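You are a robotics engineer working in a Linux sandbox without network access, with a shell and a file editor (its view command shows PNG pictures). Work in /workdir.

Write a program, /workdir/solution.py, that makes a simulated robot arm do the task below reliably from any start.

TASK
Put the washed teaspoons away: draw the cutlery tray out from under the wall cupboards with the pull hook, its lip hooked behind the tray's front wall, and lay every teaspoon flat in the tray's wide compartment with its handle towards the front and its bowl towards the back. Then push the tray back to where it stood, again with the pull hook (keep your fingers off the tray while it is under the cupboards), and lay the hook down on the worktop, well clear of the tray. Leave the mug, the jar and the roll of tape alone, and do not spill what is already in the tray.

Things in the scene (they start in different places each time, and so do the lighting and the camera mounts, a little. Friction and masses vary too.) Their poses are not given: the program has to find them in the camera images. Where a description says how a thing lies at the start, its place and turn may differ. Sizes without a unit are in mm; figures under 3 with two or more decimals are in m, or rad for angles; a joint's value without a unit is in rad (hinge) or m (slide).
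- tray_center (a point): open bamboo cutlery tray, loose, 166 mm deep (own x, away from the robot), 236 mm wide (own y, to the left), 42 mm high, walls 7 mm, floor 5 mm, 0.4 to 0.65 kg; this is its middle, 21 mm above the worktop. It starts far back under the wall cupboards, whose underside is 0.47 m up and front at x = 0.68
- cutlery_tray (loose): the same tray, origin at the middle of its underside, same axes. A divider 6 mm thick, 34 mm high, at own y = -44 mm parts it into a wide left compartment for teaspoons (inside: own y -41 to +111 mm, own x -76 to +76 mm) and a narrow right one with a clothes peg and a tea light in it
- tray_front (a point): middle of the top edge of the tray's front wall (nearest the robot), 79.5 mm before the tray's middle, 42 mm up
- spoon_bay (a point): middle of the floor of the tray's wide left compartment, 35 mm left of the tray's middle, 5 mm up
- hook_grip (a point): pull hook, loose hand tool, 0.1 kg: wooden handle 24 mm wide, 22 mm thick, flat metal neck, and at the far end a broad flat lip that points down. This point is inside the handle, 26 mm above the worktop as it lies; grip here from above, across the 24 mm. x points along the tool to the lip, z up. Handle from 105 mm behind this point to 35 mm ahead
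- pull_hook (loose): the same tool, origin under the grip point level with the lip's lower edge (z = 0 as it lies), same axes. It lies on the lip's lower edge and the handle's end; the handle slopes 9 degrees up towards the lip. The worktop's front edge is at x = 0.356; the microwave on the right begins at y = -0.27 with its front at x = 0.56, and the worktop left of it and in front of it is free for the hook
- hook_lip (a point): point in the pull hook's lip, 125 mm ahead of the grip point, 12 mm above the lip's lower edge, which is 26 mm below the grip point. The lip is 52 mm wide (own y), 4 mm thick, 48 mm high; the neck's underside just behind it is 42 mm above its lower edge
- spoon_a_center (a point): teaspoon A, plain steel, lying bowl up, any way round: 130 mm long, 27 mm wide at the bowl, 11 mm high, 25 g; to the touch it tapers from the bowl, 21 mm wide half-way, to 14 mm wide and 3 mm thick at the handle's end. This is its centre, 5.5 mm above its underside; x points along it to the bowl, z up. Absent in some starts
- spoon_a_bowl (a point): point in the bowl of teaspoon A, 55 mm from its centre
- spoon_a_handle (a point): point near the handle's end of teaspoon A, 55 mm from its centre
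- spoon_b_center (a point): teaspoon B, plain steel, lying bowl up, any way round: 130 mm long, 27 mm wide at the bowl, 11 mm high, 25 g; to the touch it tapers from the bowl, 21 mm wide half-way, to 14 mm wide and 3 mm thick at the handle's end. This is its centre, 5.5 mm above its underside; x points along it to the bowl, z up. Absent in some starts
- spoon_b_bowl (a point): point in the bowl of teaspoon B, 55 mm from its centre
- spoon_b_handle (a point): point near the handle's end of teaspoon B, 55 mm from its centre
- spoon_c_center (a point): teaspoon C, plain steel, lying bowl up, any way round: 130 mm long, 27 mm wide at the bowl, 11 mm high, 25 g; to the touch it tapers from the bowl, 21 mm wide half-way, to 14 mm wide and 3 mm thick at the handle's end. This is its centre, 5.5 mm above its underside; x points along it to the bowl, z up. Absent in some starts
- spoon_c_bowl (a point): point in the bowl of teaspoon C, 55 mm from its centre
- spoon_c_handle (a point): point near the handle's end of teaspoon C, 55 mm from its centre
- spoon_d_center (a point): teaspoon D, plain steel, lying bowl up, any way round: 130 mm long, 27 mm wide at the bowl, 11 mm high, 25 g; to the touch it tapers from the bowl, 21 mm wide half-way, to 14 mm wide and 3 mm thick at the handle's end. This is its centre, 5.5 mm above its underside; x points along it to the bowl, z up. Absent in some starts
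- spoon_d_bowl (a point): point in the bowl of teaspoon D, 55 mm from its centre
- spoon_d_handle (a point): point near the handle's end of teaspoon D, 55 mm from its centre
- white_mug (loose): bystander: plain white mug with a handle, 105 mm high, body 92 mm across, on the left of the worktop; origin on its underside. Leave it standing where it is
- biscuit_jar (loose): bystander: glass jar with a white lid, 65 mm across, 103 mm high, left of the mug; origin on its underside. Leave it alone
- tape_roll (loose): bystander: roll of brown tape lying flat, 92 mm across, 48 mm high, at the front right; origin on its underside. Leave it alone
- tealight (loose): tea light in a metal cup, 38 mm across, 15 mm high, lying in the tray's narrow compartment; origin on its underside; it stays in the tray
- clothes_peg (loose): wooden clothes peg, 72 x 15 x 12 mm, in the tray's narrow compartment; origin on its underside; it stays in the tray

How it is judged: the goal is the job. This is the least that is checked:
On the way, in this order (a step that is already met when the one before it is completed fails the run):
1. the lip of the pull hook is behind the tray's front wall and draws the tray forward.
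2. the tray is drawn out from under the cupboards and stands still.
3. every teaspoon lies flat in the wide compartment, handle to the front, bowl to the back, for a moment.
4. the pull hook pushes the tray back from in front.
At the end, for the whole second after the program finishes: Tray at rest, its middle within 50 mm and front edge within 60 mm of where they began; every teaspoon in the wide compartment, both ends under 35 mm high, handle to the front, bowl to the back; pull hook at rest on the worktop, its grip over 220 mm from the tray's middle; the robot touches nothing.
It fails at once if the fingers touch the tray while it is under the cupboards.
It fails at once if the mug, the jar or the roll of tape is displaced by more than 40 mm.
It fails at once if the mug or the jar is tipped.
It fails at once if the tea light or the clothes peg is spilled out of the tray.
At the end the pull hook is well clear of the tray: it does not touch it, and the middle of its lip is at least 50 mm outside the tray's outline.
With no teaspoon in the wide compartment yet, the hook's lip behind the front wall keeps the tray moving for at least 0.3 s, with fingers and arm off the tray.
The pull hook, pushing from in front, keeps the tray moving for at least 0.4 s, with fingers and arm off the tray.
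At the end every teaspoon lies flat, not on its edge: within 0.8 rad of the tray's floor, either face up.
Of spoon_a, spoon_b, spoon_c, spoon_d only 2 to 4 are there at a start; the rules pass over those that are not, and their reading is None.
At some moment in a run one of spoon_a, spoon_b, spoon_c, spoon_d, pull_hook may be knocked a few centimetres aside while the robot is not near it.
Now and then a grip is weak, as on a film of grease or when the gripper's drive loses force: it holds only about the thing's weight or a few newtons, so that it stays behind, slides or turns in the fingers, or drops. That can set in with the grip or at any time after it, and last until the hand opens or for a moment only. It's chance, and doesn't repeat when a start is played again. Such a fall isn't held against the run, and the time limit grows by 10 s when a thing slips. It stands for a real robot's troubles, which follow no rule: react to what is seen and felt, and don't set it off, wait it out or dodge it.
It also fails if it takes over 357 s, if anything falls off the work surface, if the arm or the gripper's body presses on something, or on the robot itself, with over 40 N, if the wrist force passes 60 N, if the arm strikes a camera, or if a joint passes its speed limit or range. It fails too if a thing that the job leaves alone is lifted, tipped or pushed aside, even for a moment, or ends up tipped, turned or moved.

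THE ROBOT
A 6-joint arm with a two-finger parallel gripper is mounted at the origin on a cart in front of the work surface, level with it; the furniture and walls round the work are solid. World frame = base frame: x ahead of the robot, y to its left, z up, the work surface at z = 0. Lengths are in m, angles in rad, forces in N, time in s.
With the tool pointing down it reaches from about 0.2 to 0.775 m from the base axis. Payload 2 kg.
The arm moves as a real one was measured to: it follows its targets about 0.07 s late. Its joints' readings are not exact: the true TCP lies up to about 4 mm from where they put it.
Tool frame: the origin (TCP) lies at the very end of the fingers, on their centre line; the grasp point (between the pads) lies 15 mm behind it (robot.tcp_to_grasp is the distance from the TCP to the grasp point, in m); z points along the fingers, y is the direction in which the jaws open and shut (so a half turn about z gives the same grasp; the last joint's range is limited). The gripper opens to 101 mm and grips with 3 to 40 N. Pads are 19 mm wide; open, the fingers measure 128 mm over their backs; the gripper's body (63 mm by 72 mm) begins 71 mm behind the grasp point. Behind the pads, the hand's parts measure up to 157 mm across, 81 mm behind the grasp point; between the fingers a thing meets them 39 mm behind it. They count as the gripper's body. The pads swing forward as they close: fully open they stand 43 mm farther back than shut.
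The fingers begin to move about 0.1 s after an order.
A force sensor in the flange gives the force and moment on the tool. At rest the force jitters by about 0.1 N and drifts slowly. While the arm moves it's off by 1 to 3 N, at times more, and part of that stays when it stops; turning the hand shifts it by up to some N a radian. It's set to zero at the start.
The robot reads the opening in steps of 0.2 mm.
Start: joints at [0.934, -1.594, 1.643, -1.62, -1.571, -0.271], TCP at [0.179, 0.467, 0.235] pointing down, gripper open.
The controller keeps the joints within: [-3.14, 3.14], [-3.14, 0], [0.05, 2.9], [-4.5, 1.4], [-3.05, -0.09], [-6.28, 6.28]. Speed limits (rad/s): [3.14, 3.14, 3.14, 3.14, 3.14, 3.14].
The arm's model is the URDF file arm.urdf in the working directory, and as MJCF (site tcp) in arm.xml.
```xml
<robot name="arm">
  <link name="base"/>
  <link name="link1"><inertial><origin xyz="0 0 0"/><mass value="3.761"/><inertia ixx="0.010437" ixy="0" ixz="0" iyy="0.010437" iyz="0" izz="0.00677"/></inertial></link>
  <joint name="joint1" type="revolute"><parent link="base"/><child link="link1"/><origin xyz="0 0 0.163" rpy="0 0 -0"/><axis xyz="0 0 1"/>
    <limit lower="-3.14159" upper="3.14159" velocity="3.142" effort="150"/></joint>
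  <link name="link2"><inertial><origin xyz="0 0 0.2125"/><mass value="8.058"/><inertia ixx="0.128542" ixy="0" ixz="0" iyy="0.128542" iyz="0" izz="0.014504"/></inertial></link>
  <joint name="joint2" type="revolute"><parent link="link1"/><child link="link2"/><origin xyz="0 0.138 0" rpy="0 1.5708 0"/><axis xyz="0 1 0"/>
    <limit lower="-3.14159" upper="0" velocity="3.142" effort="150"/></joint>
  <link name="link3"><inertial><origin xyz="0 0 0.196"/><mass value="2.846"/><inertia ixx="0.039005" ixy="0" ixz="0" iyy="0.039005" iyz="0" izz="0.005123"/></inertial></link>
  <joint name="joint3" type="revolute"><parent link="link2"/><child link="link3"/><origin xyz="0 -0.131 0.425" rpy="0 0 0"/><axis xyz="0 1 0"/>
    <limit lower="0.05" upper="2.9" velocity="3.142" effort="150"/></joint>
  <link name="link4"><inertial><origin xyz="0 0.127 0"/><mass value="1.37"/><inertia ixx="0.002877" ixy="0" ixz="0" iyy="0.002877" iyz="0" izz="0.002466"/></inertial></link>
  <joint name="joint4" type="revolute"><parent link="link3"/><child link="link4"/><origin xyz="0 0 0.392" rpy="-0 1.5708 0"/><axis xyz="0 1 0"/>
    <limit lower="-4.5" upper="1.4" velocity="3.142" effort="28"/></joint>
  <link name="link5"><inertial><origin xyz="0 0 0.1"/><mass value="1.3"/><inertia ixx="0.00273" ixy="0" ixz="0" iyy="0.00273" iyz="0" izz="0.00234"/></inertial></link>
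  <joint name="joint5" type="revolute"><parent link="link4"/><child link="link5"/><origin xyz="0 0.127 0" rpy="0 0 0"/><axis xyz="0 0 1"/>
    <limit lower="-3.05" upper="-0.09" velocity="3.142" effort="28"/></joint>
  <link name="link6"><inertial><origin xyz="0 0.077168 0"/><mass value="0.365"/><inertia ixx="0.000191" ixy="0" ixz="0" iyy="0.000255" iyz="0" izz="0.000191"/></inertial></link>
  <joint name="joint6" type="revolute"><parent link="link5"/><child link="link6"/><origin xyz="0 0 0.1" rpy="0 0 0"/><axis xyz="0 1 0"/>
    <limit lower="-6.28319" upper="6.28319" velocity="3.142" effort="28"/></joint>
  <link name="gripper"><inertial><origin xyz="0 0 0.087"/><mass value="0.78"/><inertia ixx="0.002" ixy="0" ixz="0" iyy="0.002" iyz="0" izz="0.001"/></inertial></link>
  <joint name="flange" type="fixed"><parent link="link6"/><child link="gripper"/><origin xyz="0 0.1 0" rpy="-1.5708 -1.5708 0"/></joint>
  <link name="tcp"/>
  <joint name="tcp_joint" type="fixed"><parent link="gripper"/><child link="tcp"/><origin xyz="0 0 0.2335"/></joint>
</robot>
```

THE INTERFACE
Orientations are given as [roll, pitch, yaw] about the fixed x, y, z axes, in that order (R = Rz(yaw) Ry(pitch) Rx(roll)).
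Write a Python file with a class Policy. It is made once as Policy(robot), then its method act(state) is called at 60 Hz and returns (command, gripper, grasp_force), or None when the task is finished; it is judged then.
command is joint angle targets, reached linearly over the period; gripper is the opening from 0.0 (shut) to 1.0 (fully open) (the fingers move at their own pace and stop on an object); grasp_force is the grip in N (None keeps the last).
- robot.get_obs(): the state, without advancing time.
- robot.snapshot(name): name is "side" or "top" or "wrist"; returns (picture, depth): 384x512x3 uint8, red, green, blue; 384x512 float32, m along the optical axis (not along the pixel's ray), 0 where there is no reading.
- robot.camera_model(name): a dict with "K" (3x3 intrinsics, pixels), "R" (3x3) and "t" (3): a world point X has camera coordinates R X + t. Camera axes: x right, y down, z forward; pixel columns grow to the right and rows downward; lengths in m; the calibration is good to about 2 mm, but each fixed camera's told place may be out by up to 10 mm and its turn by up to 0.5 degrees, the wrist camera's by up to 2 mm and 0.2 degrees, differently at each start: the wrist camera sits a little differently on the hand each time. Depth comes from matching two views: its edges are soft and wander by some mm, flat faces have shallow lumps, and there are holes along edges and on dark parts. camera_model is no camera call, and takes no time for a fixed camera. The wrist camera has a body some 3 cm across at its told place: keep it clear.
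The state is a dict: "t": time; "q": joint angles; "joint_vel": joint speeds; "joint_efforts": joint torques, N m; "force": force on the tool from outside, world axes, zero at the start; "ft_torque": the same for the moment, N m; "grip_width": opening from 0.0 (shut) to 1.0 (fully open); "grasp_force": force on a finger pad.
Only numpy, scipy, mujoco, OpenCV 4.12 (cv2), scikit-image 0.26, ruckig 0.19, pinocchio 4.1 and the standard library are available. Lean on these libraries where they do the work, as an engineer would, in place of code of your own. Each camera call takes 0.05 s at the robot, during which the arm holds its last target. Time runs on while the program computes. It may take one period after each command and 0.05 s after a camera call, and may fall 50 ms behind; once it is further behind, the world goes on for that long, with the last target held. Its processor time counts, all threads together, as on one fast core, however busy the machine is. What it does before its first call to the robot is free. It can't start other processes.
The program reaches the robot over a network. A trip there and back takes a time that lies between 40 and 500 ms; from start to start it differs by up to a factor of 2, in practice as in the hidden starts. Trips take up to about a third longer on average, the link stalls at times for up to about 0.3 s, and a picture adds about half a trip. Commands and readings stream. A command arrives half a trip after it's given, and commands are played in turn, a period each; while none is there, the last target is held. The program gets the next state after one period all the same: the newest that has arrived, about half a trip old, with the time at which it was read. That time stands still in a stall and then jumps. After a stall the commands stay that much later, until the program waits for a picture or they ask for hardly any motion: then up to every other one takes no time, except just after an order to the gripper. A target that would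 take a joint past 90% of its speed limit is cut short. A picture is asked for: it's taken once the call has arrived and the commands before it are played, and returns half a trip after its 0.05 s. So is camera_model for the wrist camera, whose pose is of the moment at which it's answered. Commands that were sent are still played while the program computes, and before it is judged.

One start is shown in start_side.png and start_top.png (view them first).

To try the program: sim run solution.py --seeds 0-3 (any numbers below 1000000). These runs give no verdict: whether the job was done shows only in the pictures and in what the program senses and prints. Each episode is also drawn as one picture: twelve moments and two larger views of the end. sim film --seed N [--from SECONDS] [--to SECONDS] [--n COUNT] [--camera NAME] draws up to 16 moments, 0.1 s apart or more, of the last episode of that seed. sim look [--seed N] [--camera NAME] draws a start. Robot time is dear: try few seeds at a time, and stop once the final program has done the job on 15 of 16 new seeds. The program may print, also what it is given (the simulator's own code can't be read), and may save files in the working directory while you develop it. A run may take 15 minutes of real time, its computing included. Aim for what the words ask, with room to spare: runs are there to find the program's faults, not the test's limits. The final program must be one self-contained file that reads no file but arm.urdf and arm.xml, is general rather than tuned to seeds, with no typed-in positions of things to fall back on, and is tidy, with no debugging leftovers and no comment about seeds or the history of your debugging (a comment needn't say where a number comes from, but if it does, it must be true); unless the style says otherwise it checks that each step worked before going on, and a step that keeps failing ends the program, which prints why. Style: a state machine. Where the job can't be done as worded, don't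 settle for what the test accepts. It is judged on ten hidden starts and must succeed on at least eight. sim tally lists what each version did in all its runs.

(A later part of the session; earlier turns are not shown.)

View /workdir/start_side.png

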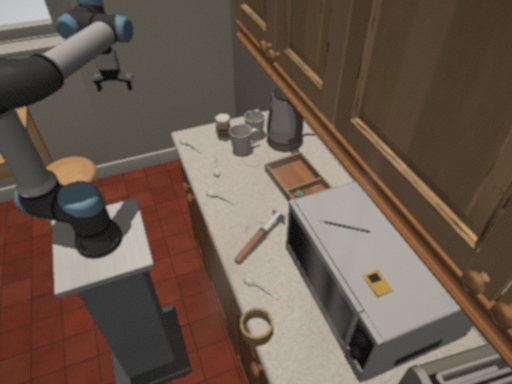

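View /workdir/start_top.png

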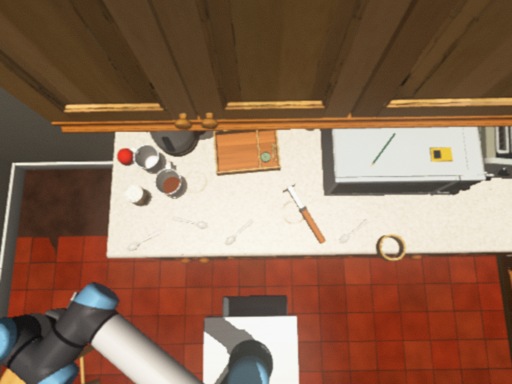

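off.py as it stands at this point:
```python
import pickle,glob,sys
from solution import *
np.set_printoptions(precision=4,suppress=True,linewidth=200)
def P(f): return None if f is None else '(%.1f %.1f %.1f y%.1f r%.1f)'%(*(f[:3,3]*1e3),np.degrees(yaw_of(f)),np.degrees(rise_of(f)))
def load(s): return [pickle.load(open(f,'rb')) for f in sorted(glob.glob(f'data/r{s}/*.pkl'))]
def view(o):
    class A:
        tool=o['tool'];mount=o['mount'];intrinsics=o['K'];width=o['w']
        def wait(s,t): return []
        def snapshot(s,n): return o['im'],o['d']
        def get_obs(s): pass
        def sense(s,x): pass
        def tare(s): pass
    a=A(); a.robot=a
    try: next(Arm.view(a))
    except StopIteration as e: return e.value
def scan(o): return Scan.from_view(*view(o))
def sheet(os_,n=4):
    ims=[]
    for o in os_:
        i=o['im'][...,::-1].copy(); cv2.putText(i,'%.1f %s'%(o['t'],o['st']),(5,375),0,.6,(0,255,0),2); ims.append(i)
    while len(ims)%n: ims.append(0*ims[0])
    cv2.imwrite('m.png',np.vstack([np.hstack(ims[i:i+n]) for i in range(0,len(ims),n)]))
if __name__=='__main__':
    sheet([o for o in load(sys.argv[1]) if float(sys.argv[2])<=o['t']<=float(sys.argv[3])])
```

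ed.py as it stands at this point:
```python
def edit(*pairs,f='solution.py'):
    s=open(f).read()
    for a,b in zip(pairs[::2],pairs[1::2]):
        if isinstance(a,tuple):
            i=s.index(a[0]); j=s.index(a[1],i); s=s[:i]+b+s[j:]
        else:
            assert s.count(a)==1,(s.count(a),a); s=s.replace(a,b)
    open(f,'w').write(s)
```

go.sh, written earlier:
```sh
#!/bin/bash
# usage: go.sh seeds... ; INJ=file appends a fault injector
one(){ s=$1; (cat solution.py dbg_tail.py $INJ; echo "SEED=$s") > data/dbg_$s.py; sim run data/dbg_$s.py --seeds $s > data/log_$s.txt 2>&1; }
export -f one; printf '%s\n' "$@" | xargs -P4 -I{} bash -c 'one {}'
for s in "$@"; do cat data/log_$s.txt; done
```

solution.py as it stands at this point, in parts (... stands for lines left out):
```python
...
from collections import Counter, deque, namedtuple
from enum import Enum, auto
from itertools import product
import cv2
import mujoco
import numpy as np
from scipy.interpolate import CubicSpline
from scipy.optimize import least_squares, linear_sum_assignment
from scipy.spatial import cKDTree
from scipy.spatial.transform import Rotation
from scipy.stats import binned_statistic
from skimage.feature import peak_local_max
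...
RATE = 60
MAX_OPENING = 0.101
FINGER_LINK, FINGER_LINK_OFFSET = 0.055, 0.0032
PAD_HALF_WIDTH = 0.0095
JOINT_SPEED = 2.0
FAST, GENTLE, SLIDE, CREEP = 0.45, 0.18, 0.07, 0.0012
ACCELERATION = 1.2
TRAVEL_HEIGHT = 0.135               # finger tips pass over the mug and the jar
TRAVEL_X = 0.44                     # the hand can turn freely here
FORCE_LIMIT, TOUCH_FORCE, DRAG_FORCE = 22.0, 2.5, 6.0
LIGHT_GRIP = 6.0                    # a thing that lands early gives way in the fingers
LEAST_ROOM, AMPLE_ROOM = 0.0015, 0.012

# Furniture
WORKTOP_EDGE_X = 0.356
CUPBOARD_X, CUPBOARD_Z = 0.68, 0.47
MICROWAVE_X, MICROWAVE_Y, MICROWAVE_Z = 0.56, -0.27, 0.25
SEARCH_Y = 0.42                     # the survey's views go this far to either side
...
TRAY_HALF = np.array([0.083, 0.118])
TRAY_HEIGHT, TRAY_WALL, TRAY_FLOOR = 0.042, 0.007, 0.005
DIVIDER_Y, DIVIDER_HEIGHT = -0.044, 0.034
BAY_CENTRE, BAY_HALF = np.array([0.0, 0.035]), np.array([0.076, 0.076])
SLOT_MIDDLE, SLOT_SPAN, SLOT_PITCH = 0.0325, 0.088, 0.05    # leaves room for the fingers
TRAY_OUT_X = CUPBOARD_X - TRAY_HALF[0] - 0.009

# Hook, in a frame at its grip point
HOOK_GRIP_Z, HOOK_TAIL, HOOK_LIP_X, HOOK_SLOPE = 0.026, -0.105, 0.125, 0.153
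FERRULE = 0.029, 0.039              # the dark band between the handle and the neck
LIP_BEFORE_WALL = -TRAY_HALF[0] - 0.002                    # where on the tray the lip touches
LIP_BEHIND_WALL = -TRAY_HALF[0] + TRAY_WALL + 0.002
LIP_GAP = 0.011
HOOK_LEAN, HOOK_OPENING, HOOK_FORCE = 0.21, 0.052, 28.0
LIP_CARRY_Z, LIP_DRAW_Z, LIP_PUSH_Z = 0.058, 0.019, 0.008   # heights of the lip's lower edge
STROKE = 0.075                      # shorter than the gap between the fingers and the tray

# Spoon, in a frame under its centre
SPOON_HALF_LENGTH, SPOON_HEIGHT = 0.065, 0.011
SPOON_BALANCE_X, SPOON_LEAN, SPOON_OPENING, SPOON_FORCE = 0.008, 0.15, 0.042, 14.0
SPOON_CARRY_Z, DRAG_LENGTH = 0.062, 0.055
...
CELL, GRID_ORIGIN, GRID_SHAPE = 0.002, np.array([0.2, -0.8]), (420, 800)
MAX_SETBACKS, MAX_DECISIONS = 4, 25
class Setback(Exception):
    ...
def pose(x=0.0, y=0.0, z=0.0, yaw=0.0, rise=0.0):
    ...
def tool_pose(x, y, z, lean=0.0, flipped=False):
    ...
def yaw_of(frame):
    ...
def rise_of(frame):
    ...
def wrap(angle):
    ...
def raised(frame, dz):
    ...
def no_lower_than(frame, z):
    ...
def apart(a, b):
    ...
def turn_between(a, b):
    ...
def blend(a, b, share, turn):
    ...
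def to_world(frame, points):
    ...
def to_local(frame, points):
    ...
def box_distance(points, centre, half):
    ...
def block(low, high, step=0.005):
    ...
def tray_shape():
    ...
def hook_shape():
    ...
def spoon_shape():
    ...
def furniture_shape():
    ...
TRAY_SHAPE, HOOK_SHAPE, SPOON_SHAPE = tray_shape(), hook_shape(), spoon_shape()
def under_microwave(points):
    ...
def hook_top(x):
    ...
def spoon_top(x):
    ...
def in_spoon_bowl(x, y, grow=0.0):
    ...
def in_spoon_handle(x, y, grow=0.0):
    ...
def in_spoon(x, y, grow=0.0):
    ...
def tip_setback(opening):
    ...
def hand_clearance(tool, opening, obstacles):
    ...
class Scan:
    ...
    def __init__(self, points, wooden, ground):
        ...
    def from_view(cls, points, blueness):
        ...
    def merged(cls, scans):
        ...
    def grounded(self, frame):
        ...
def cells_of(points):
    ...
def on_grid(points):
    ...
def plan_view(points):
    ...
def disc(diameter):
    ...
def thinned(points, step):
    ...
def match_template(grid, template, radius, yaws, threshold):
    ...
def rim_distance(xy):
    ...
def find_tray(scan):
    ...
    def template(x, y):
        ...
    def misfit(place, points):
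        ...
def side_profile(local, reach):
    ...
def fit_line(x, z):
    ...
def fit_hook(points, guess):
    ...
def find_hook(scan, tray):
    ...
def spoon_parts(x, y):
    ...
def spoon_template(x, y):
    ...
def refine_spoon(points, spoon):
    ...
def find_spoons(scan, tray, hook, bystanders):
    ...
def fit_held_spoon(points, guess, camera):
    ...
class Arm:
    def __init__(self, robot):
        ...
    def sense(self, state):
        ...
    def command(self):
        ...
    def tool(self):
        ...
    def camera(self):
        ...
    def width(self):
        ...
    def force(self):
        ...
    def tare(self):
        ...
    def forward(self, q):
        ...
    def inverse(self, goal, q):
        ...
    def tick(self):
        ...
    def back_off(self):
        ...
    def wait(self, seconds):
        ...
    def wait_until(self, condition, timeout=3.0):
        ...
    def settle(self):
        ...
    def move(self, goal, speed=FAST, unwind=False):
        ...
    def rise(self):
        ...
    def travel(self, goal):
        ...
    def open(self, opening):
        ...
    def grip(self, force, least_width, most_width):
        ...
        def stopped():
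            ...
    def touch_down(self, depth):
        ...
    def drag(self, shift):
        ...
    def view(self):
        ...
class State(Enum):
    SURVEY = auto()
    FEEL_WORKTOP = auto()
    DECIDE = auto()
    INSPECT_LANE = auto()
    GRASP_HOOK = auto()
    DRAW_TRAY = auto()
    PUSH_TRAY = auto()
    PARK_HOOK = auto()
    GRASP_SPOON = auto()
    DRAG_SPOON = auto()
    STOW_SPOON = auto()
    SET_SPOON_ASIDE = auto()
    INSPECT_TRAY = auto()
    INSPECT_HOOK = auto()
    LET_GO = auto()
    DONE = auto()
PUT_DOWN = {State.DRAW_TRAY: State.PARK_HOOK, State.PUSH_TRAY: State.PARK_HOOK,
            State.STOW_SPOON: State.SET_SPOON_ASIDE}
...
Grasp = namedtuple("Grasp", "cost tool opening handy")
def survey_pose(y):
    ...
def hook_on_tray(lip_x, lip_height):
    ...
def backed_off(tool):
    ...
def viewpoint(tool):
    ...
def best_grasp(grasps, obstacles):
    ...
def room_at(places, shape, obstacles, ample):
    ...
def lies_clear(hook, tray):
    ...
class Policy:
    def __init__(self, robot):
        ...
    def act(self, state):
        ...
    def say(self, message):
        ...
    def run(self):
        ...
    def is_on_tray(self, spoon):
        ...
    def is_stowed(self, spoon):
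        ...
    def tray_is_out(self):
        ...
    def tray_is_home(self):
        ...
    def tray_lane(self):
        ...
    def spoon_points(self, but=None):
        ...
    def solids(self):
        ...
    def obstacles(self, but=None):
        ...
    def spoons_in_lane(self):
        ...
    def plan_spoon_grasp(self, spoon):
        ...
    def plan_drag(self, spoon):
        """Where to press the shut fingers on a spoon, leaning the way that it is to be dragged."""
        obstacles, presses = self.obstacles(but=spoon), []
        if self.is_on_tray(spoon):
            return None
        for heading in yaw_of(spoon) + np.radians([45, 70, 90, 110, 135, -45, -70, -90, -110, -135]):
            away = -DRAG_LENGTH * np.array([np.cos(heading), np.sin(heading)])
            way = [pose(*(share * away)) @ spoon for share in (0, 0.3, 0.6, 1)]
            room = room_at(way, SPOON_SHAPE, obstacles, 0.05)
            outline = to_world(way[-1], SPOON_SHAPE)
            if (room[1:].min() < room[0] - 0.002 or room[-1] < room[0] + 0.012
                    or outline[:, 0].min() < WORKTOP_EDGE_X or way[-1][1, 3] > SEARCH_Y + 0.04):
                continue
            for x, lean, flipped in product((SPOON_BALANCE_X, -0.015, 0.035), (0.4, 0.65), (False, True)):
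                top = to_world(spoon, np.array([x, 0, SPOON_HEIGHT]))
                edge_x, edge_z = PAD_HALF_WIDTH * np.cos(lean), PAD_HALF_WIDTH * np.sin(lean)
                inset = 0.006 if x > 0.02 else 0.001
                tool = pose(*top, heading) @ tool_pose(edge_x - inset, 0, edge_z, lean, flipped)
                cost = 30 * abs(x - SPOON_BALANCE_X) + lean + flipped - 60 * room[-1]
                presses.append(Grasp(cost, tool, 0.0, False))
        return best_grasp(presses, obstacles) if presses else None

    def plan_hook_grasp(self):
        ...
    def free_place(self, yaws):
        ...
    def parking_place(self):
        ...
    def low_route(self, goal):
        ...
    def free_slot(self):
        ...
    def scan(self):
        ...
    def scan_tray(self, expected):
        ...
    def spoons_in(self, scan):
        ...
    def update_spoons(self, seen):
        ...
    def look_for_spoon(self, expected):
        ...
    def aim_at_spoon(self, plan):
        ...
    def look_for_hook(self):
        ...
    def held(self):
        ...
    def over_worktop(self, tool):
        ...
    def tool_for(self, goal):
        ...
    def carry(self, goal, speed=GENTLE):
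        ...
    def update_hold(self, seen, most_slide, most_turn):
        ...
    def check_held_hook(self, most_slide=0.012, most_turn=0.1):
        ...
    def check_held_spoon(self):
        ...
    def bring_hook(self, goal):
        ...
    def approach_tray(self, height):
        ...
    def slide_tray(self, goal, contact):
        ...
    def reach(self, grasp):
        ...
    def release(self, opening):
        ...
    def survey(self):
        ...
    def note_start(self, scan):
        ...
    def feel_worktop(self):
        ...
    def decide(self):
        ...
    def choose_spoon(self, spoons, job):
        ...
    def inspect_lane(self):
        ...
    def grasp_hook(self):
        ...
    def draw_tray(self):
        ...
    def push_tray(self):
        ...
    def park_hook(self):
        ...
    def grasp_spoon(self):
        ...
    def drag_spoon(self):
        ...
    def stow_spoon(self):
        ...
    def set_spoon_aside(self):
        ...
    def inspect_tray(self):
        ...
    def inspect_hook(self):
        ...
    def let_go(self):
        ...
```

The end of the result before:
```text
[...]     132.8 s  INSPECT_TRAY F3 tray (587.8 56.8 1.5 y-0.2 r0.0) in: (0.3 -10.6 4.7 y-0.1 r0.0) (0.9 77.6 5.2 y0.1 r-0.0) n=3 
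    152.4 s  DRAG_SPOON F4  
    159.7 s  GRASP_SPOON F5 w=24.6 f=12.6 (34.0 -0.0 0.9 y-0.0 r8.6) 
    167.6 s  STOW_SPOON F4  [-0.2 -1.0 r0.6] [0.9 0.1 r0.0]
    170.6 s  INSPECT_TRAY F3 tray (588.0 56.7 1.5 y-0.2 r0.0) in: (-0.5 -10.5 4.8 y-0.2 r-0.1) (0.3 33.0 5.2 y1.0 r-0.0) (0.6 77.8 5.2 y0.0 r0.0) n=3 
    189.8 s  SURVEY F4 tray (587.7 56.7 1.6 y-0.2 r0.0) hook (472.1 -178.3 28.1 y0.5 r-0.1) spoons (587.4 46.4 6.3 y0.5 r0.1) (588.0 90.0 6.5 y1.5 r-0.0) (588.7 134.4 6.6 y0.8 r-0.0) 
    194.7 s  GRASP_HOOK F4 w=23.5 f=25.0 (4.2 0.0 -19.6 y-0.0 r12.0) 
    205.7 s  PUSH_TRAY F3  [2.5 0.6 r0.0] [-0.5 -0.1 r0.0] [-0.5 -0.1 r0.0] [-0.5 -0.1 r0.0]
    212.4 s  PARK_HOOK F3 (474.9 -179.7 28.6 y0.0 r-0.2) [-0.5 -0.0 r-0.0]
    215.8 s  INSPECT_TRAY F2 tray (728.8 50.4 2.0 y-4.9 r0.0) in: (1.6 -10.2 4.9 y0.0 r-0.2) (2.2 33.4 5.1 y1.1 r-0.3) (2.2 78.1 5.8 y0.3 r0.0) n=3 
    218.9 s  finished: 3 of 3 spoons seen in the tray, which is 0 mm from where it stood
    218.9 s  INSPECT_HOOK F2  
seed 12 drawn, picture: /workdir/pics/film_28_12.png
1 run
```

```bash
cd /workdir; cat >> off.py <<'E'
_m=mujoco.MjModel.from_xml_path('arm.xml');_d=mujoco.MjData(_m)
def show(s,a,b,n,lim=0):
  T=np.load(f'data/r{s}/trace.npy')
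  for r in T[(T[:,0]>a)&(T[:,0]<b)&(np.linalg.norm(T[:,1:4],axis=1)>lim)][::n]:
    _d.qpos[:]=r[6:12];mujoco.mj_kinematics(_m,_d);print(r[:6],_d.site_xpos[0])
E
python -c "
from off import *
show(10,62.5,69.6,4,5);print();show(10,153.8,156.4,5);print(); show(7,172,180,5,6)"; sim film --seed 12 --from 140 --to 162 --n 12 --camera wrist
```

View /workdir/pics/part_2_12.png

```text
[66.6917 -1.3862 -0.4316  7.4743  0.0239  6.4712] [ 0.4777 -0.2051  0.0131]
[66.7583 -2.1046  1.4578 15.1092  0.0239  6.8919] [ 0.4781 -0.2053  0.0118]
[66.8333 -1.8165  2.171  15.5038  0.0239  7.2636] [ 0.4783 -0.2053  0.0107]
[66.9    -1.616   1.8733 15.6435  0.0239  7.4327] [ 0.4784 -0.2053  0.0102]
[66.9667 -1.6022  1.5917 15.7171  0.0239  7.492 ] [ 0.4784 -0.2053  0.01  ]
[67.0333 -1.7647  1.6764 16.1239  0.0239  7.5136] [ 0.4784 -0.2054  0.01  ]
[67.1    -1.7626  1.7395 16.1086  0.0239  7.4827] [ 0.4784 -0.2054  0.01  ]
[67.1667 -1.8317  1.6078 15.8993  0.0239  7.4744] [ 0.4784 -0.2054  0.01  ]
[67.2333 -0.1106  0.3218  8.3798  0.027   0.    ] [ 0.478  -0.2052  0.0095]

[153.925   -0.5992  -0.8297   0.3074   0.0235  24.7454] [ 0.3711 -0.0345  0.0144]
[154.025   -0.0018   0.0047  -0.0036   0.0235  24.7459] [ 0.3711 -0.0345  0.0145]
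[154.1083  -0.1957  -0.0352   0.0789   0.0235  24.7456] [ 0.3711 -0.0345  0.0144]
[154.1917  -0.3527  -0.1065   0.0088   0.0235  24.7455] [ 0.3712 -0.0346  0.0145]
[154.2667  -0.3371  -0.1123   0.1319   0.0235  24.7455] [ 0.3715 -0.0346  0.0145]
[154.3583  -1.0088   0.5107   0.4104   0.0235  24.7453] [ 0.3726 -0.0346  0.0144]
[154.4417  -1.0335   0.268    0.8428   0.0235  24.7453] [ 0.3768 -0.0346  0.0146]
[154.525   -0.5293   0.4527   1.4165   0.0283   0.    ] [ 0.3811 -0.0347  0.0146]
[154.6083  -0.2783   0.3543   1.6543   0.0285   0.    ] [ 0.3826 -0.0346  0.0146]
[154.6917  -0.8256   0.5984   1.5025   0.0285   0.    ] [ 0.3828 -0.0346  0.0146]
[154.7667  -0.5135   0.7495   1.295    0.0285   0.    ] [ 0.3832 -0.0346  0.0145]
[154.8583  -0.4098   0.3441   1.4282   0.0285   0.    ] [ 0.3844 -0.0346  0.0146]
[154.9417  -0.9074  -0.0666   1.3408   0.0285   0.    ] [ 0.3864 -0.0345  0.0146]
[155.0167  -5.8111   0.8759  10.1489   0.0233  22.5738] [ 0.3889 -0.0344  0.0146]
[155.1    -17.2767   1.1924  29.5113   0.0233  24.2797] [ 0.3927 -0.0347  0.0152]
[155.1917 -20.5579   0.594   38.4693   0.0233  25.0891] [ 0.3979 -0.0349  0.0157]
[155.275   -5.91    -0.7656  22.2216   0.023   23.767 ] [ 0.3995 -0.0347  0.0164]
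[155.35    -0.185    0.133   -0.1044   0.023   24.7793] [ 0.3952 -0.034   0.0166]
[155.4333  -0.194    0.2809   0.123    0.023   24.78  ] [ 0.3908 -0.0341  0.0181]
[155.525   -0.6269   0.0051  -0.0827   0.023   24.7802] [ 0.3882 -0.0342  0.0191]
[155.6083  -0.019    0.8623  -0.0825   0.023   24.781 ] [ 0.388  -0.0342  0.0192]
[155.6917   0.0237   0.8694  -0.2128   0.023   24.7818] [ 0.388  -0.0342  0.0191]
[155.7667   0.0464   0.7184  -0.2085   0.023   24.7817] [ 0.388  -0.0342  0.0191]
[155.8583  -0.0648   0.6852  -0.0957   0.023   24.7827] [ 0.3879 -0.0342  0.0191]
[155.9417   0.1059   0.6998  -0.0569   0.023   24.7829] [ 0.388  -0.0341  0.0191]
[156.025    0.0807   0.9072  -0.2113   0.023   24.7844] [ 0.388  -0.0342  0.0191]
[156.1083  -0.0162   0.7556  -0.1676   0.023   24.784 ] [ 0.388  -0.0342  0.0191]
[156.1833   0.0173   0.7958  -0.2381   0.023   24.7846] [ 0.388  -0.0342  0.0191]
[156.275    0.1448   0.6527  -0.207    0.023   24.7838] [ 0.388  -0.0342  0.0191]
[156.375   -0.0659  -0.0486   0.0354   0.023   24.7844] [ 0.3879 -0.0342  0.0191]

[172.7333  -2.6594  -0.7656   6.073    0.0233  22.8762] [0.3734 0.0115 0.0159]
[173.1      3.0954   0.2981  -8.915    0.0233  24.0447] [0.3727 0.0118 0.0198]
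[173.1833   3.1054   0.3771  -9.0234   0.0233  24.0619] [0.3728 0.0117 0.0303]
[173.2667   1.8511  -0.1351  -7.366    0.0233  24.0783] [0.3732 0.0116 0.0415]
[173.35     2.9764   0.2804  -6.6317   0.0233  24.0798] [0.3734 0.0115 0.0467]
[173.4333   2.9524   0.1476  -7.7526   0.0233  24.0776] [0.3732 0.0115 0.0471]
[173.5083   3.4918   0.1141  -7.9497   0.0233  24.0773] [0.373  0.0111 0.047 ]
[173.6      3.4342   0.6263  -7.6757   0.0233  24.0772] [0.373  0.0093 0.047 ]
[173.675    2.9445   0.5287  -7.7177   0.0233  24.0772] [0.373  0.0065 0.047 ]
[173.7667   3.0843   1.2081  -7.7198   0.0233  24.0745] [0.373  0.0013 0.0469]
[173.85     3.1818   0.5042  -7.3353   0.0233  24.0695] [ 0.373  -0.0054  0.0469]
[173.925    2.8258   1.0188  -7.293    0.0233  24.0651] [ 0.373  -0.0131  0.0469]
[174.0167   3.3964   0.762   -6.8379   0.0233  24.0657] [ 0.3731 -0.0238  0.0469]
[174.0917   3.0099   0.6206  -7.6041   0.0233  24.0646] [ 0.3731 -0.0337  0.0468]
[174.1833   2.9253   1.0901  -7.9354   0.0233  24.0624] [ 0.3731 -0.048   0.0468]
[174.25     3.4684   0.2962  -6.9719   0.0233  24.0819] [ 0.3731 -0.059   0.0468]
[174.35     3.6858   0.902   -7.7805   0.0233  24.0737] [ 0.3731 -0.0752  0.0467]
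[174.4333   3.054    0.2359  -7.9642   0.0233  24.0695] [ 0.3731 -0.0901  0.0466]
[174.5167   3.3254   0.4008  -7.6699   0.0233  24.0663] [ 0.3731 -0.1049  0.0466]
[174.6      3.3733   1.1124  -7.8782   0.0233  24.0674] [ 0.3731 -0.1193  0.0465]
[174.6833   2.9553   0.7027  -7.8988   0.0233  24.0695] [ 0.3731 -0.1328  0.0464]
[174.7583   3.2864   0.2688  -7.9342   0.0233  24.0712] [ 0.3731 -0.144   0.0464]
[174.85     3.1371   0.0447  -8.2342   0.0233  24.0731] [ 0.3731 -0.156   0.0463]
[174.9333   3.7005   0.2261  -7.6622   0.0233  24.074 ] [ 0.3731 -0.1652  0.0463]
[175.0083   3.2852  -0.0372  -8.3315   0.0233  24.0746] [ 0.3731 -0.1719  0.0462]
[175.1      3.7277   0.0526  -7.5132   0.0233  24.0751] [ 0.3731 -0.178   0.0462]
[175.1833   3.5186   0.1522  -7.6598   0.0233  24.0742] [ 0.3731 -0.1817  0.0462]
[175.2583   3.7055   0.6453  -8.4793   0.0233  24.0735] [ 0.3731 -0.1837  0.0462]
[175.3417   3.7775   0.2358  -7.9907   0.0233  24.0723] [ 0.3731 -0.1847  0.0462]
[175.425    3.1154   0.5156  -7.6969   0.0233  24.0718] [ 0.3731 -0.185   0.0462]
[175.5083   2.4574   0.3168  -8.0369   0.0233  24.0711] [ 0.3737 -0.1849  0.0462]
[175.575    2.1213  -0.0175  -7.7078   0.0233  24.071 ] [ 0.3754 -0.1849  0.0462]
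[175.6833   2.5452   0.5541  -7.4149   0.0233  24.0707] [ 0.3824 -0.185   0.0462]
[175.7667   2.8463   0.085   -7.4388   0.0233  24.0709] [ 0.3915 -0.185   0.0463]
[175.85     2.5884   0.2575  -7.6065   0.0233  24.0699] [ 0.4034 -0.185   0.0463]
[175.9333   2.7861   0.0452  -7.2975   0.0233  24.07  ] [ 0.4172 -0.185   0.0463]
[176.0167   3.3908   0.2804  -7.5182   0.0233  24.0702] [ 0.4311 -0.185   0.0463]
[176.1      3.8566  -0.0924  -7.7073   0.0233  24.0706] [ 0.4449 -0.185   0.0462]
[176.1833   3.0824   0.1727  -7.9877   0.0233  24.0708] [ 0.4578 -0.185   0.0462]
[176.2583   3.271    0.2413  -8.1953   0.0233  24.071 ] [ 0.4673 -0.1849  0.0462]
[176.35     3.3482  -0.26    -7.3966   0.0233  24.071 ] [ 0.4755 -0.1849  0.0462]
[176.425    3.1296  -0.1713  -7.3852   0.0233  24.0708] [ 0.4793 -0.1849  0.0461]
[176.4917   3.2121   0.3396  -7.4974   0.0233  24.0709] [ 0.4807 -0.1849  0.0462]
[177.4667   0.0309   0.823    7.4051   0.0237   7.7378] [ 0.4793 -0.1851  0.0322]
[177.55    -0.1175   3.0751  15.8407   0.0237   7.7159] [ 0.4795 -0.1852  0.0305]
[177.6333  -0.2053   2.9814  16.4893   0.0237   7.5613] [ 0.4795 -0.1852  0.0303]
[177.7     -0.4016   2.8715  15.863    0.0237   7.4957] [ 0.4795 -0.1852  0.0303]
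[177.8     -0.0269   2.2626  12.2439   0.0248   0.    ] [ 0.4794 -0.1852  0.0303]
picture: /workdir/pics/part_2_12.png
```

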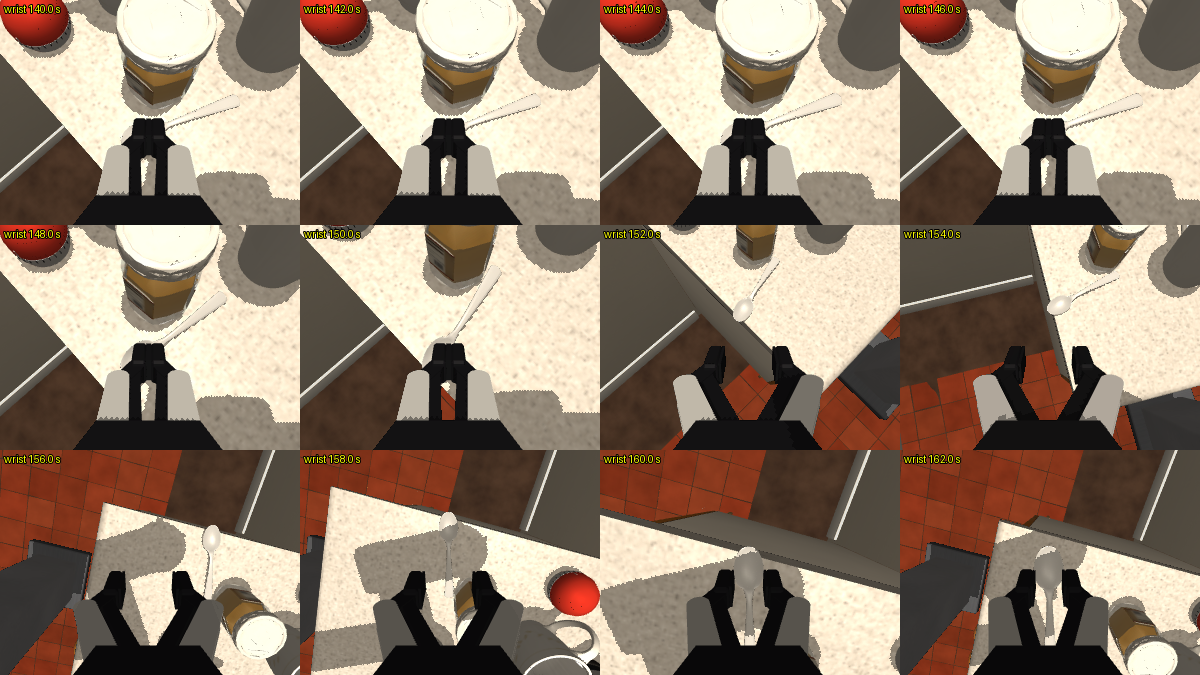

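```bash
cd /workdir; python - <<'E'
from ed import edit
edit("0.21, 0.052, 28.0","0.21, 0.052, 18.0","LIGHT_GRIP = 6.0","LIGHT_GRIP = 8.0",
("            outline = to_world(way[-1]","                continue\n            for x, lean"),'''            before, after = to_world(spoon, SPOON_SHAPE), to_world(way[-1], SPOON_SHAPE)
            nears_edge = (after[:, 0].min() < WORKTOP_EDGE_X + 0.01
                          or after[:, 1].max() > max(before[:, 1].max(), SEARCH_Y))
            if nears_edge or room[1:].min() < room[0] - 0.002 or room[-1] < room[0] + 0.012:
''')
edit(("FAULTS={","_fs="),"""FAULTS={}
SLOTS={13:{1:pose(-.074,.02,.04),3:pose(0,-.04,.0,1.57)},14:{1:pose(-.1,.0,.04,1.57),3:pose(0,-.03,.0,3.1)},15:{2:pose(0,-.12,.035,1.57)}}
""",f='inj.py')
E
INJ=inj.py ./go.sh 12 13 14 15
```

```text
seed 12: ran (192.6 s, 7.08 s of it while the program computed)
  peaks (forces smoothed over 0.04 s; joint_speed as a share of its limit): {'wrist_N': 8.53, 'joint_speed': 0.6}
  printed:
     18.5 s  SURVEY F3 tray (729.1 50.7 3.6 y-5.0 r0.0) hook (495.6 -118.2 30.2 y-0.5 r-0.2) spoons (408.5 -356.0 2.3 y-84.6 r0.0) (455.9 86.6 2.1 y169.3 r0.0) (503.9 407.0 4.0 y74.7 r0.0) 
     32.9 s  FEEL_WORKTOP F10 1.8 
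     39.5 s  GRASP_SPOON F8 w=21.7 f=12.6 (8.0 -0.0 0.9 y0.0 r8.6) 
     46.1 s  SET_SPOON_ASIDE F6  
     48.6 s  INSPECT_LANE F3  
     52.8 s  GRASP_HOOK F5 w=23.7 f=16.1 (4.2 -0.0 -19.6 y-0.0 r12.0) 
     64.6 s  DRAW_TRAY F3  [-0.5 0.1 r0.0] [-0.5 -0.1 r-0.0] [-0.5 -0.1 r0.0] [-0.5 -0.0 r-0.0] [1.0 0.2 r0.0]
     72.7 s  PARK_HOOK F4 (473.9 -179.4 28.4 y0.1 r-0.2) [-0.5 -0.1 r-0.0]
     75.2 s  INSPECT_TRAY F3 tray (589.7 56.9 1.6 y-0.2 r0.0) in:  n=3 
     81.0 s  GRASP_SPOON F6 w=21.5 f=12.8 (8.0 0.0 0.9 y0.0 r8.6) 
     87.9 s  STOW_SPOON F5  [-1.0 -0.0 r1.2] [0.9 -0.2 r-0.3]
     90.6 s  INSPECT_TRAY F2 tray (589.7 57.0 1.6 y-0.1 r0.0) in: (-0.4 -10.7 4.8 y0.1 r0.0) n=3 
     93.8 s  GRASP_SPOON F2 w=32.9 f=0.0 (8.1 0.0 1.0 y-0.0 r7.8) 
    100.7 s  GRASP_SPOON F6 w=21.5 f=12.7 (8.0 -0.0 0.9 y-0.0 r8.6) 
    108.5 s  STOW_SPOON F4  [-0.0 -0.0 r0.9] [0.0 0.0 r0.1]
    111.4 s  INSPECT_TRAY F4 tray (589.6 57.0 1.6 y-0.1 r0.0) in: (-0.2 -10.7 4.9 y0.1 r-0.0) (1.1 77.8 5.4 y-0.1 r0.2) n=3 
    128.8 s  DRAG_SPOON F4  
    133.2 s  GRASP_SPOON F5 w=21.5 f=12.9 (8.0 -0.0 0.9 y-0.0 r8.6) 
    140.0 s  STOW_SPOON F3  [-0.5 -0.0 r1.0] [0.5 0.1 r0.0]
    142.8 s  INSPECT_TRAY F2 tray (589.7 57.0 1.6 y-0.3 r0.0) in: (-0.2 -10.7 4.7 y0.2 r-0.1) (-0.4 33.7 5.2 y0.1 r0.1) (0.6 77.8 5.2 y0.1 r-0.2) n=3 
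    162.1 s  SURVEY F5 tray (589.7 57.0 1.7 y-0.2 r0.0) hook (471.7 -178.3 28.1 y0.4 r-0.2) spoons (589.1 91.0 6.5 y0.5 r0.1) (590.7 134.8 6.7 y0.8 r-0.0) (588.8 46.5 6.3 y0.8 r-0.1) 
    167.1 s  GRASP_HOOK F3 w=23.7 f=16.0 (4.2 0.0 -19.6 y0.0 r12.0) 
    178.0 s  PUSH_TRAY F3  [-0.5 0.3 r0.2] [-0.5 -0.1 r0.0] [-0.5 -0.1 r0.0] [-0.5 -0.1 r0.0]
    184.7 s  PARK_HOOK F4 (474.1 -179.7 28.5 y-0.1 r-0.2) [-0.5 -0.1 r-0.0]
    188.1 s  INSPECT_TRAY F2 tray (729.1 50.1 2.1 y-5.2 r0.0) in: (1.0 -10.2 4.8 y0.3 r-0.1) (1.4 34.3 5.2 y0.1 r-0.2) (1.9 78.3 5.6 y0.2 r-0.1) n=3 
    191.1 s  finished: 3 of 3 spoons seen in the tray, which is 1 mm from where it stood
    191.1 s  INSPECT_HOOK F3  
seed 12 drawn, picture: /workdir/pics/film_34_12.png
1 run
seed 13: ran (185.58 s, 5.69 s of it while the program computed)
  peaks (forces smoothed over 0.04 s; joint_speed as a share of its limit): {'wrist_N': 7.18, 'joint_speed': 0.61}
  printed:
     18.9 s  SURVEY F4 tray (787.4 7.5 3.3 y-3.8 r0.0) hook (517.6 -111.0 29.6 y11.1 r-0.1) spoons (430.2 -357.5 3.1 y113.5 r0.0) (471.2 49.0 1.8 y160.5 r0.0) 
     33.7 s  FEEL_WORKTOP F7 1.2 
     41.2 s  GRASP_SPOON F6 w=21.7 f=12.9 (8.0 0.0 0.9 y0.0 r8.6) 
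     47.7 s  SET_SPOON_ASIDE F5  
     50.0 s  INSPECT_LANE F4  
     54.2 s  GRASP_HOOK F3 w=23.7 f=16.1 (4.2 -0.0 -19.6 y0.0 r12.0) 
     67.7 s  DRAW_TRAY F3  [-0.5 0.3 r0.1] [-0.5 -0.1 r-0.0] [-0.5 -0.0 r0.0] [-0.5 -0.1 r0.0] [2.5 0.3 r0.0] [-0.5 -0.0 r0.0]
     75.2 s  PARK_HOOK F3 (472.9 -186.7 28.5 y0.2 r-0.0) [-0.5 -0.1 r-0.0]
     77.6 s  INSPECT_TRAY F3 tray (588.0 14.9 1.6 y0.3 r0.0) in:  n=2 
     83.0 s  GRASP_SPOON F6 w=21.7 f=12.6 (8.0 0.0 0.9 y0.0 r8.6) 
     89.2 s  STOW_SPOON F5  [-2.1 0.0 r0.9] [0.2 -0.2 r-0.3]
     91.8 s  INSPECT_TRAY F3 tray (588.0 14.9 1.6 y0.3 r0.0) in: (6.0 29.6 5.0 y-1.7 r0.1) n=2 
     99.5 s  GRASP_SPOON F6 w=21.7 f=13.0 (8.0 0.0 0.9 y0.0 r8.6) 
    107.9 s  STOW_SPOON F5  [-1.6 -0.1 r0.7] [0.5 -0.0 r-0.2]
    110.7 s  INSPECT_TRAY F3 tray (588.0 14.8 1.6 y0.3 r0.0) in: (1.0 56.7 5.1 y-0.8 r-0.1) (6.0 29.6 5.1 y-1.8 r0.0) n=2 
    130.0 s  SURVEY F3 tray (588.0 14.7 1.6 y0.3 r0.0) hook (470.7 -185.5 28.0 y0.8 r-0.1) spoons (593.3 45.0 6.5 y-0.1 r-0.2) (587.8 71.9 6.5 y0.6 r-0.0) 
    134.9 s  GRASP_HOOK F3 w=23.9 f=6.2 (4.2 0.0 -19.6 y0.0 r12.0) 
    135.6 s  PUSH_TRAY failed: it slid 8 mm and turned 0 degrees in the fingers
    136.6 s  PARK_HOOK failed: it slid 18 mm and turned 0 degrees in the fingers
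    137.5 s  LET_GO F1  [-0.5 -7.6 r0.2] [-0.5 -17.6 r0.0]
    153.1 s  SURVEY F4 tray (588.0 14.8 1.6 y0.2 r0.0) hook (471.9 -185.6 28.2 y0.3 r-0.2) spoons (593.3 45.0 6.4 y-0.1 r-0.2) (587.9 71.9 6.5 y0.6 r0.3) 
    158.1 s  GRASP_HOOK F4 w=23.7 f=16.1 (4.2 -0.0 -19.6 y-0.0 r12.0) 
    170.8 s  PUSH_TRAY F3  [-0.5 0.3 r0.1] [-0.5 -2.4 r-2.2] [-0.5 -0.0 r-0.1] [-0.5 -0.1 r-0.1] [2.5 0.3 r0.0]
    177.3 s  PARK_HOOK F4 (472.7 -186.3 28.4 y-0.2 r-0.1) [-0.5 -0.1 r-0.1]
    180.9 s  INSPECT_TRAY F4 tray (788.6 7.2 2.3 y-3.7 r0.0) in: (8.2 30.3 5.2 y-1.1 r-0.3) (3.0 57.3 5.2 y-0.1 r-0.4) n=2 
    184.1 s  finished: 2 of 2 spoons seen in the tray, which is 1 mm from where it stood
    184.1 s  INSPECT_HOOK F5  
seed 13 drawn, picture: /workdir/pics/film_31_13.png
1 run
seed 14: ran (297.37 s, 17.22 s of it while the program computed)
  peaks (forces smoothed over 0.04 s; joint_speed as a share of its limit): {'wrist_N': 5.95, 'joint_speed': 0.55}
  printed:
     18.6 s  SURVEY F3 tray (784.6 11.2 1.9 y4.6 r0.0) hook (521.0 -175.3 27.9 y13.8 r-0.1) spoons (431.1 367.6 1.9 y67.3 r0.0) (514.7 266.7 1.1 y-172.0 r0.0) 
     31.9 s  FEEL_WORKTOP F7 0.5 
     34.9 s  INSPECT_LANE F3  
     39.2 s  GRASP_HOOK F3 w=23.7 f=16.5 (4.2 -0.0 -19.6 y0.0 r12.0) 
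     52.6 s  DRAW_TRAY F3  [-0.5 0.6 r0.2] [-0.5 -0.0 r-0.1] [-0.5 -0.1 r0.0] [-0.5 -0.0 r0.0] [-0.5 -0.1 r-0.0] [2.5 0.4 r0.0]
     60.1 s  PARK_HOOK F3 (470.6 -190.0 28.1 y0.0 r-0.1) [-0.5 -0.1 r0.0]
     62.4 s  INSPECT_TRAY F2 tray (590.2 3.8 1.2 y0.0 r0.0) in:  n=2 
     67.1 s  GRASP_SPOON F6 w=23.3 f=12.1 (20.0 -0.0 0.9 y180.0 r-8.6) 
     73.2 s  STOW_SPOON F4  [-3.1 -0.2 r1.1] [-0.0 -0.3 r-0.4]
     77.9 s  INSPECT_TRAY failed: the spoon does not lie properly in the compartment
     81.2 s  LET_GO F0  
    100.2 s  SURVEY F4 tray (590.2 3.7 1.2 y0.1 r0.0) hook (423.9 -148.5 24.4 y3.2 r1.3) spoons (431.0 367.2 1.4 y67.3 r0.0) (488.9 11.2 0.8 y89.6 r0.0) (523.2 -32.7 6.4 y-48.1 r4.3) 
    106.9 s  GRASP_SPOON F4 w=21.5 f=12.7 (8.0 -0.0 0.9 y-0.0 r8.6) 
    114.0 s  STOW_SPOON F3  [-1.5 0.2 r1.3] [0.2 -0.1 r-0.3]
    116.7 s  INSPECT_TRAY F3 tray (590.1 3.7 1.2 y0.1 r0.0) in: (-102.0 10.2 -0.1 y89.4 r0.0) (0.6 -11.4 4.8 y0.2 r-0.0) n=2 
    135.0 s  DRAG_SPOON failed: the spoon did not come along
    135.5 s  LET_GO F0  
    157.2 s  SURVEY F4 tray (590.2 3.6 1.3 y0.0 r0.0) hook (423.8 -148.5 24.5 y3.3 r1.4) spoons (590.2 -7.7 5.9 y1.1 r0.2) (491.3 11.4 0.8 y87.6 r0.0) (523.9 -33.1 5.5 y-48.6 r3.9) 
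    176.1 s  DRAG_SPOON failed: the spoon did not come along
    176.6 s  LET_GO F0  
    197.5 s  SURVEY F3 tray (590.1 3.7 1.2 y0.1 r0.0) hook (424.6 -148.5 24.6 y3.2 r1.3) spoons (590.1 -7.7 5.9 y1.1 r0.3) (493.1 11.4 0.8 y89.3 r0.0) (524.4 -34.9 6.0 y-47.5 r3.6) 
    215.4 s  DRAG_SPOON failed: the spoon did not come along
    215.9 s  LET_GO F0  
    237.4 s  SURVEY F4 tray (590.1 3.8 1.3 y0.1 r0.0) hook (424.1 -148.6 24.6 y3.2 r1.3) spoons (589.9 -7.7 6.0 y1.1 r0.3) (493.8 12.0 0.9 y90.2 r0.0) (524.5 -34.0 5.7 y-48.5 r4.3) 
    255.4 s  DRAG_SPOON failed: the spoon did not come along
    256.0 s  LET_GO F0  
    277.4 s  SURVEY F3 tray (590.2 3.7 1.3 y0.0 r0.0) hook (423.1 -148.6 24.3 y3.3 r1.3) spoons (590.1 -7.7 5.9 y1.1 r0.2) (494.8 11.5 0.9 y91.7 r0.0) (525.3 -35.1 6.3 y-48.2 r3.7) 
    295.7 s  DRAG_SPOON failed: the spoon did not come along
    295.7 s  giving up, as DRAG_SPOON keeps failing
seed 14 drawn, picture: /workdir/pics/film_32_14.png
1 run
seed 15: ran (240.42 s, 13.14 s of it while the program computed)
  peaks (forces smoothed over 0.04 s; joint_speed as a share of its limit): {'wrist_N': 6.51, 'joint_speed': 0.63}
  printed:
     18.9 s  SURVEY F3 tray (778.4 6.2 3.6 y-6.9 r0.0) hook (519.4 -66.9 30.2 y27.6 r-0.2) spoons (476.6 342.3 3.3 y-46.3 r0.0) (484.7 -11.7 2.8 y-179.5 r0.0) 
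     33.4 s  FEEL_WORKTOP F7 2.1 
     40.9 s  GRASP_SPOON F8 w=23.3 f=12.0 (20.0 0.0 0.9 y0.0 r8.6) 
     50.5 s  SET_SPOON_ASIDE F5  
     52.8 s  INSPECT_LANE F2  
     58.2 s  GRASP_HOOK F4 w=23.7 f=16.2 (4.2 0.0 -19.6 y0.0 r12.0) 
     72.5 s  DRAW_TRAY F3  [-0.5 0.1 r-0.2] [-0.5 -0.1 r0.0] [-0.5 -0.1 r-0.0] [-0.5 -0.0 r-0.0] [1.0 0.1 r0.1] [-0.5 -0.0 r0.0]
     80.2 s  PARK_HOOK F4 (474.1 -178.3 28.5 y-0.5 r-0.0) [-0.5 -0.1 r0.0]
     82.5 s  INSPECT_TRAY F3 tray (588.5 17.2 1.5 y-0.5 r0.0) in:  n=2 
     88.2 s  GRASP_SPOON F4 w=21.5 f=12.9 (8.0 0.0 0.9 y0.0 r8.6) 
     95.1 s  STOW_SPOON F6  [-0.9 0.1 r0.7] [0.1 -0.1 r-0.1]
     97.8 s  INSPECT_TRAY F3 tray (588.8 17.1 1.5 y-0.4 r0.0) in: (-0.8 9.5 4.8 y1.2 r0.1) n=2 
    104.0 s  GRASP_SPOON F4 w=21.5 f=12.8 (8.0 0.0 0.9 y0.0 r8.6) 
    113.4 s  STOW_SPOON F5  [-0.5 -0.0 r0.5] [0.2 -0.0 r0.0]
    119.0 s  INSPECT_TRAY failed: the spoon does not lie properly in the compartment
    122.3 s  LET_GO F0  
    141.4 s  SURVEY F5 tray (588.8 17.0 1.6 y-0.5 r0.0) hook (472.5 -176.8 28.3 y-0.1 r-0.2) spoons (587.8 26.3 6.3 y1.9 r0.3) (587.4 -43.4 37.1 y90.2 r-6.6) 
    142.2 s  DECIDE failed: there is no room for the fingers beside a spoon
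    146.4 s  LET_GO F0  
    165.4 s  SURVEY F4 tray (588.7 17.0 1.6 y-0.4 r0.0) hook (472.9 -176.8 28.4 y-0.0 r-0.1) spoons (587.6 26.3 6.3 y1.9 r0.2) (587.4 -43.5 37.3 y90.3 r-6.5) 
    166.2 s  DECIDE failed: there is no room for the fingers beside a spoon
    170.3 s  LET_GO F1  
    189.2 s  SURVEY F3 tray (588.8 17.0 1.6 y-0.4 r0.0) hook (472.3 -176.7 28.2 y-0.1 r-0.2) spoons (587.7 26.3 6.4 y1.9 r0.2) (587.4 -43.8 37.3 y90.1 r-6.3) 
    189.9 s  DECIDE failed: there is no room for the fingers beside a spoon
    194.1 s  LET_GO F0  
    213.1 s  SURVEY F5 tray (588.6 17.0 1.6 y-0.4 r0.0) hook (472.4 -176.8 28.1 y-0.0 r-0.2) spoons (587.9 26.3 6.4 y1.9 r0.3) (587.4 -43.6 37.3 y90.3 r-6.3) 
    213.8 s  DECIDE failed: there is no room for the fingers beside a spoon
    217.9 s  LET_GO F0  
    237.0 s  SURVEY F4 tray (588.8 17.0 1.6 y-0.4 r0.0) hook (472.6 -176.8 28.1 y-0.1 r-0.1) spoons (587.8 26.3 6.3 y1.9 r0.1) (587.3 -43.1 37.2 y90.3 r-6.5) 
    237.8 s  DECIDE failed: there is no room for the fingers beside a spoon
    237.8 s  giving up, as DECIDE keeps failing
seed 15 drawn, picture: /workdir/pics/film_33_15.png
1 run
```

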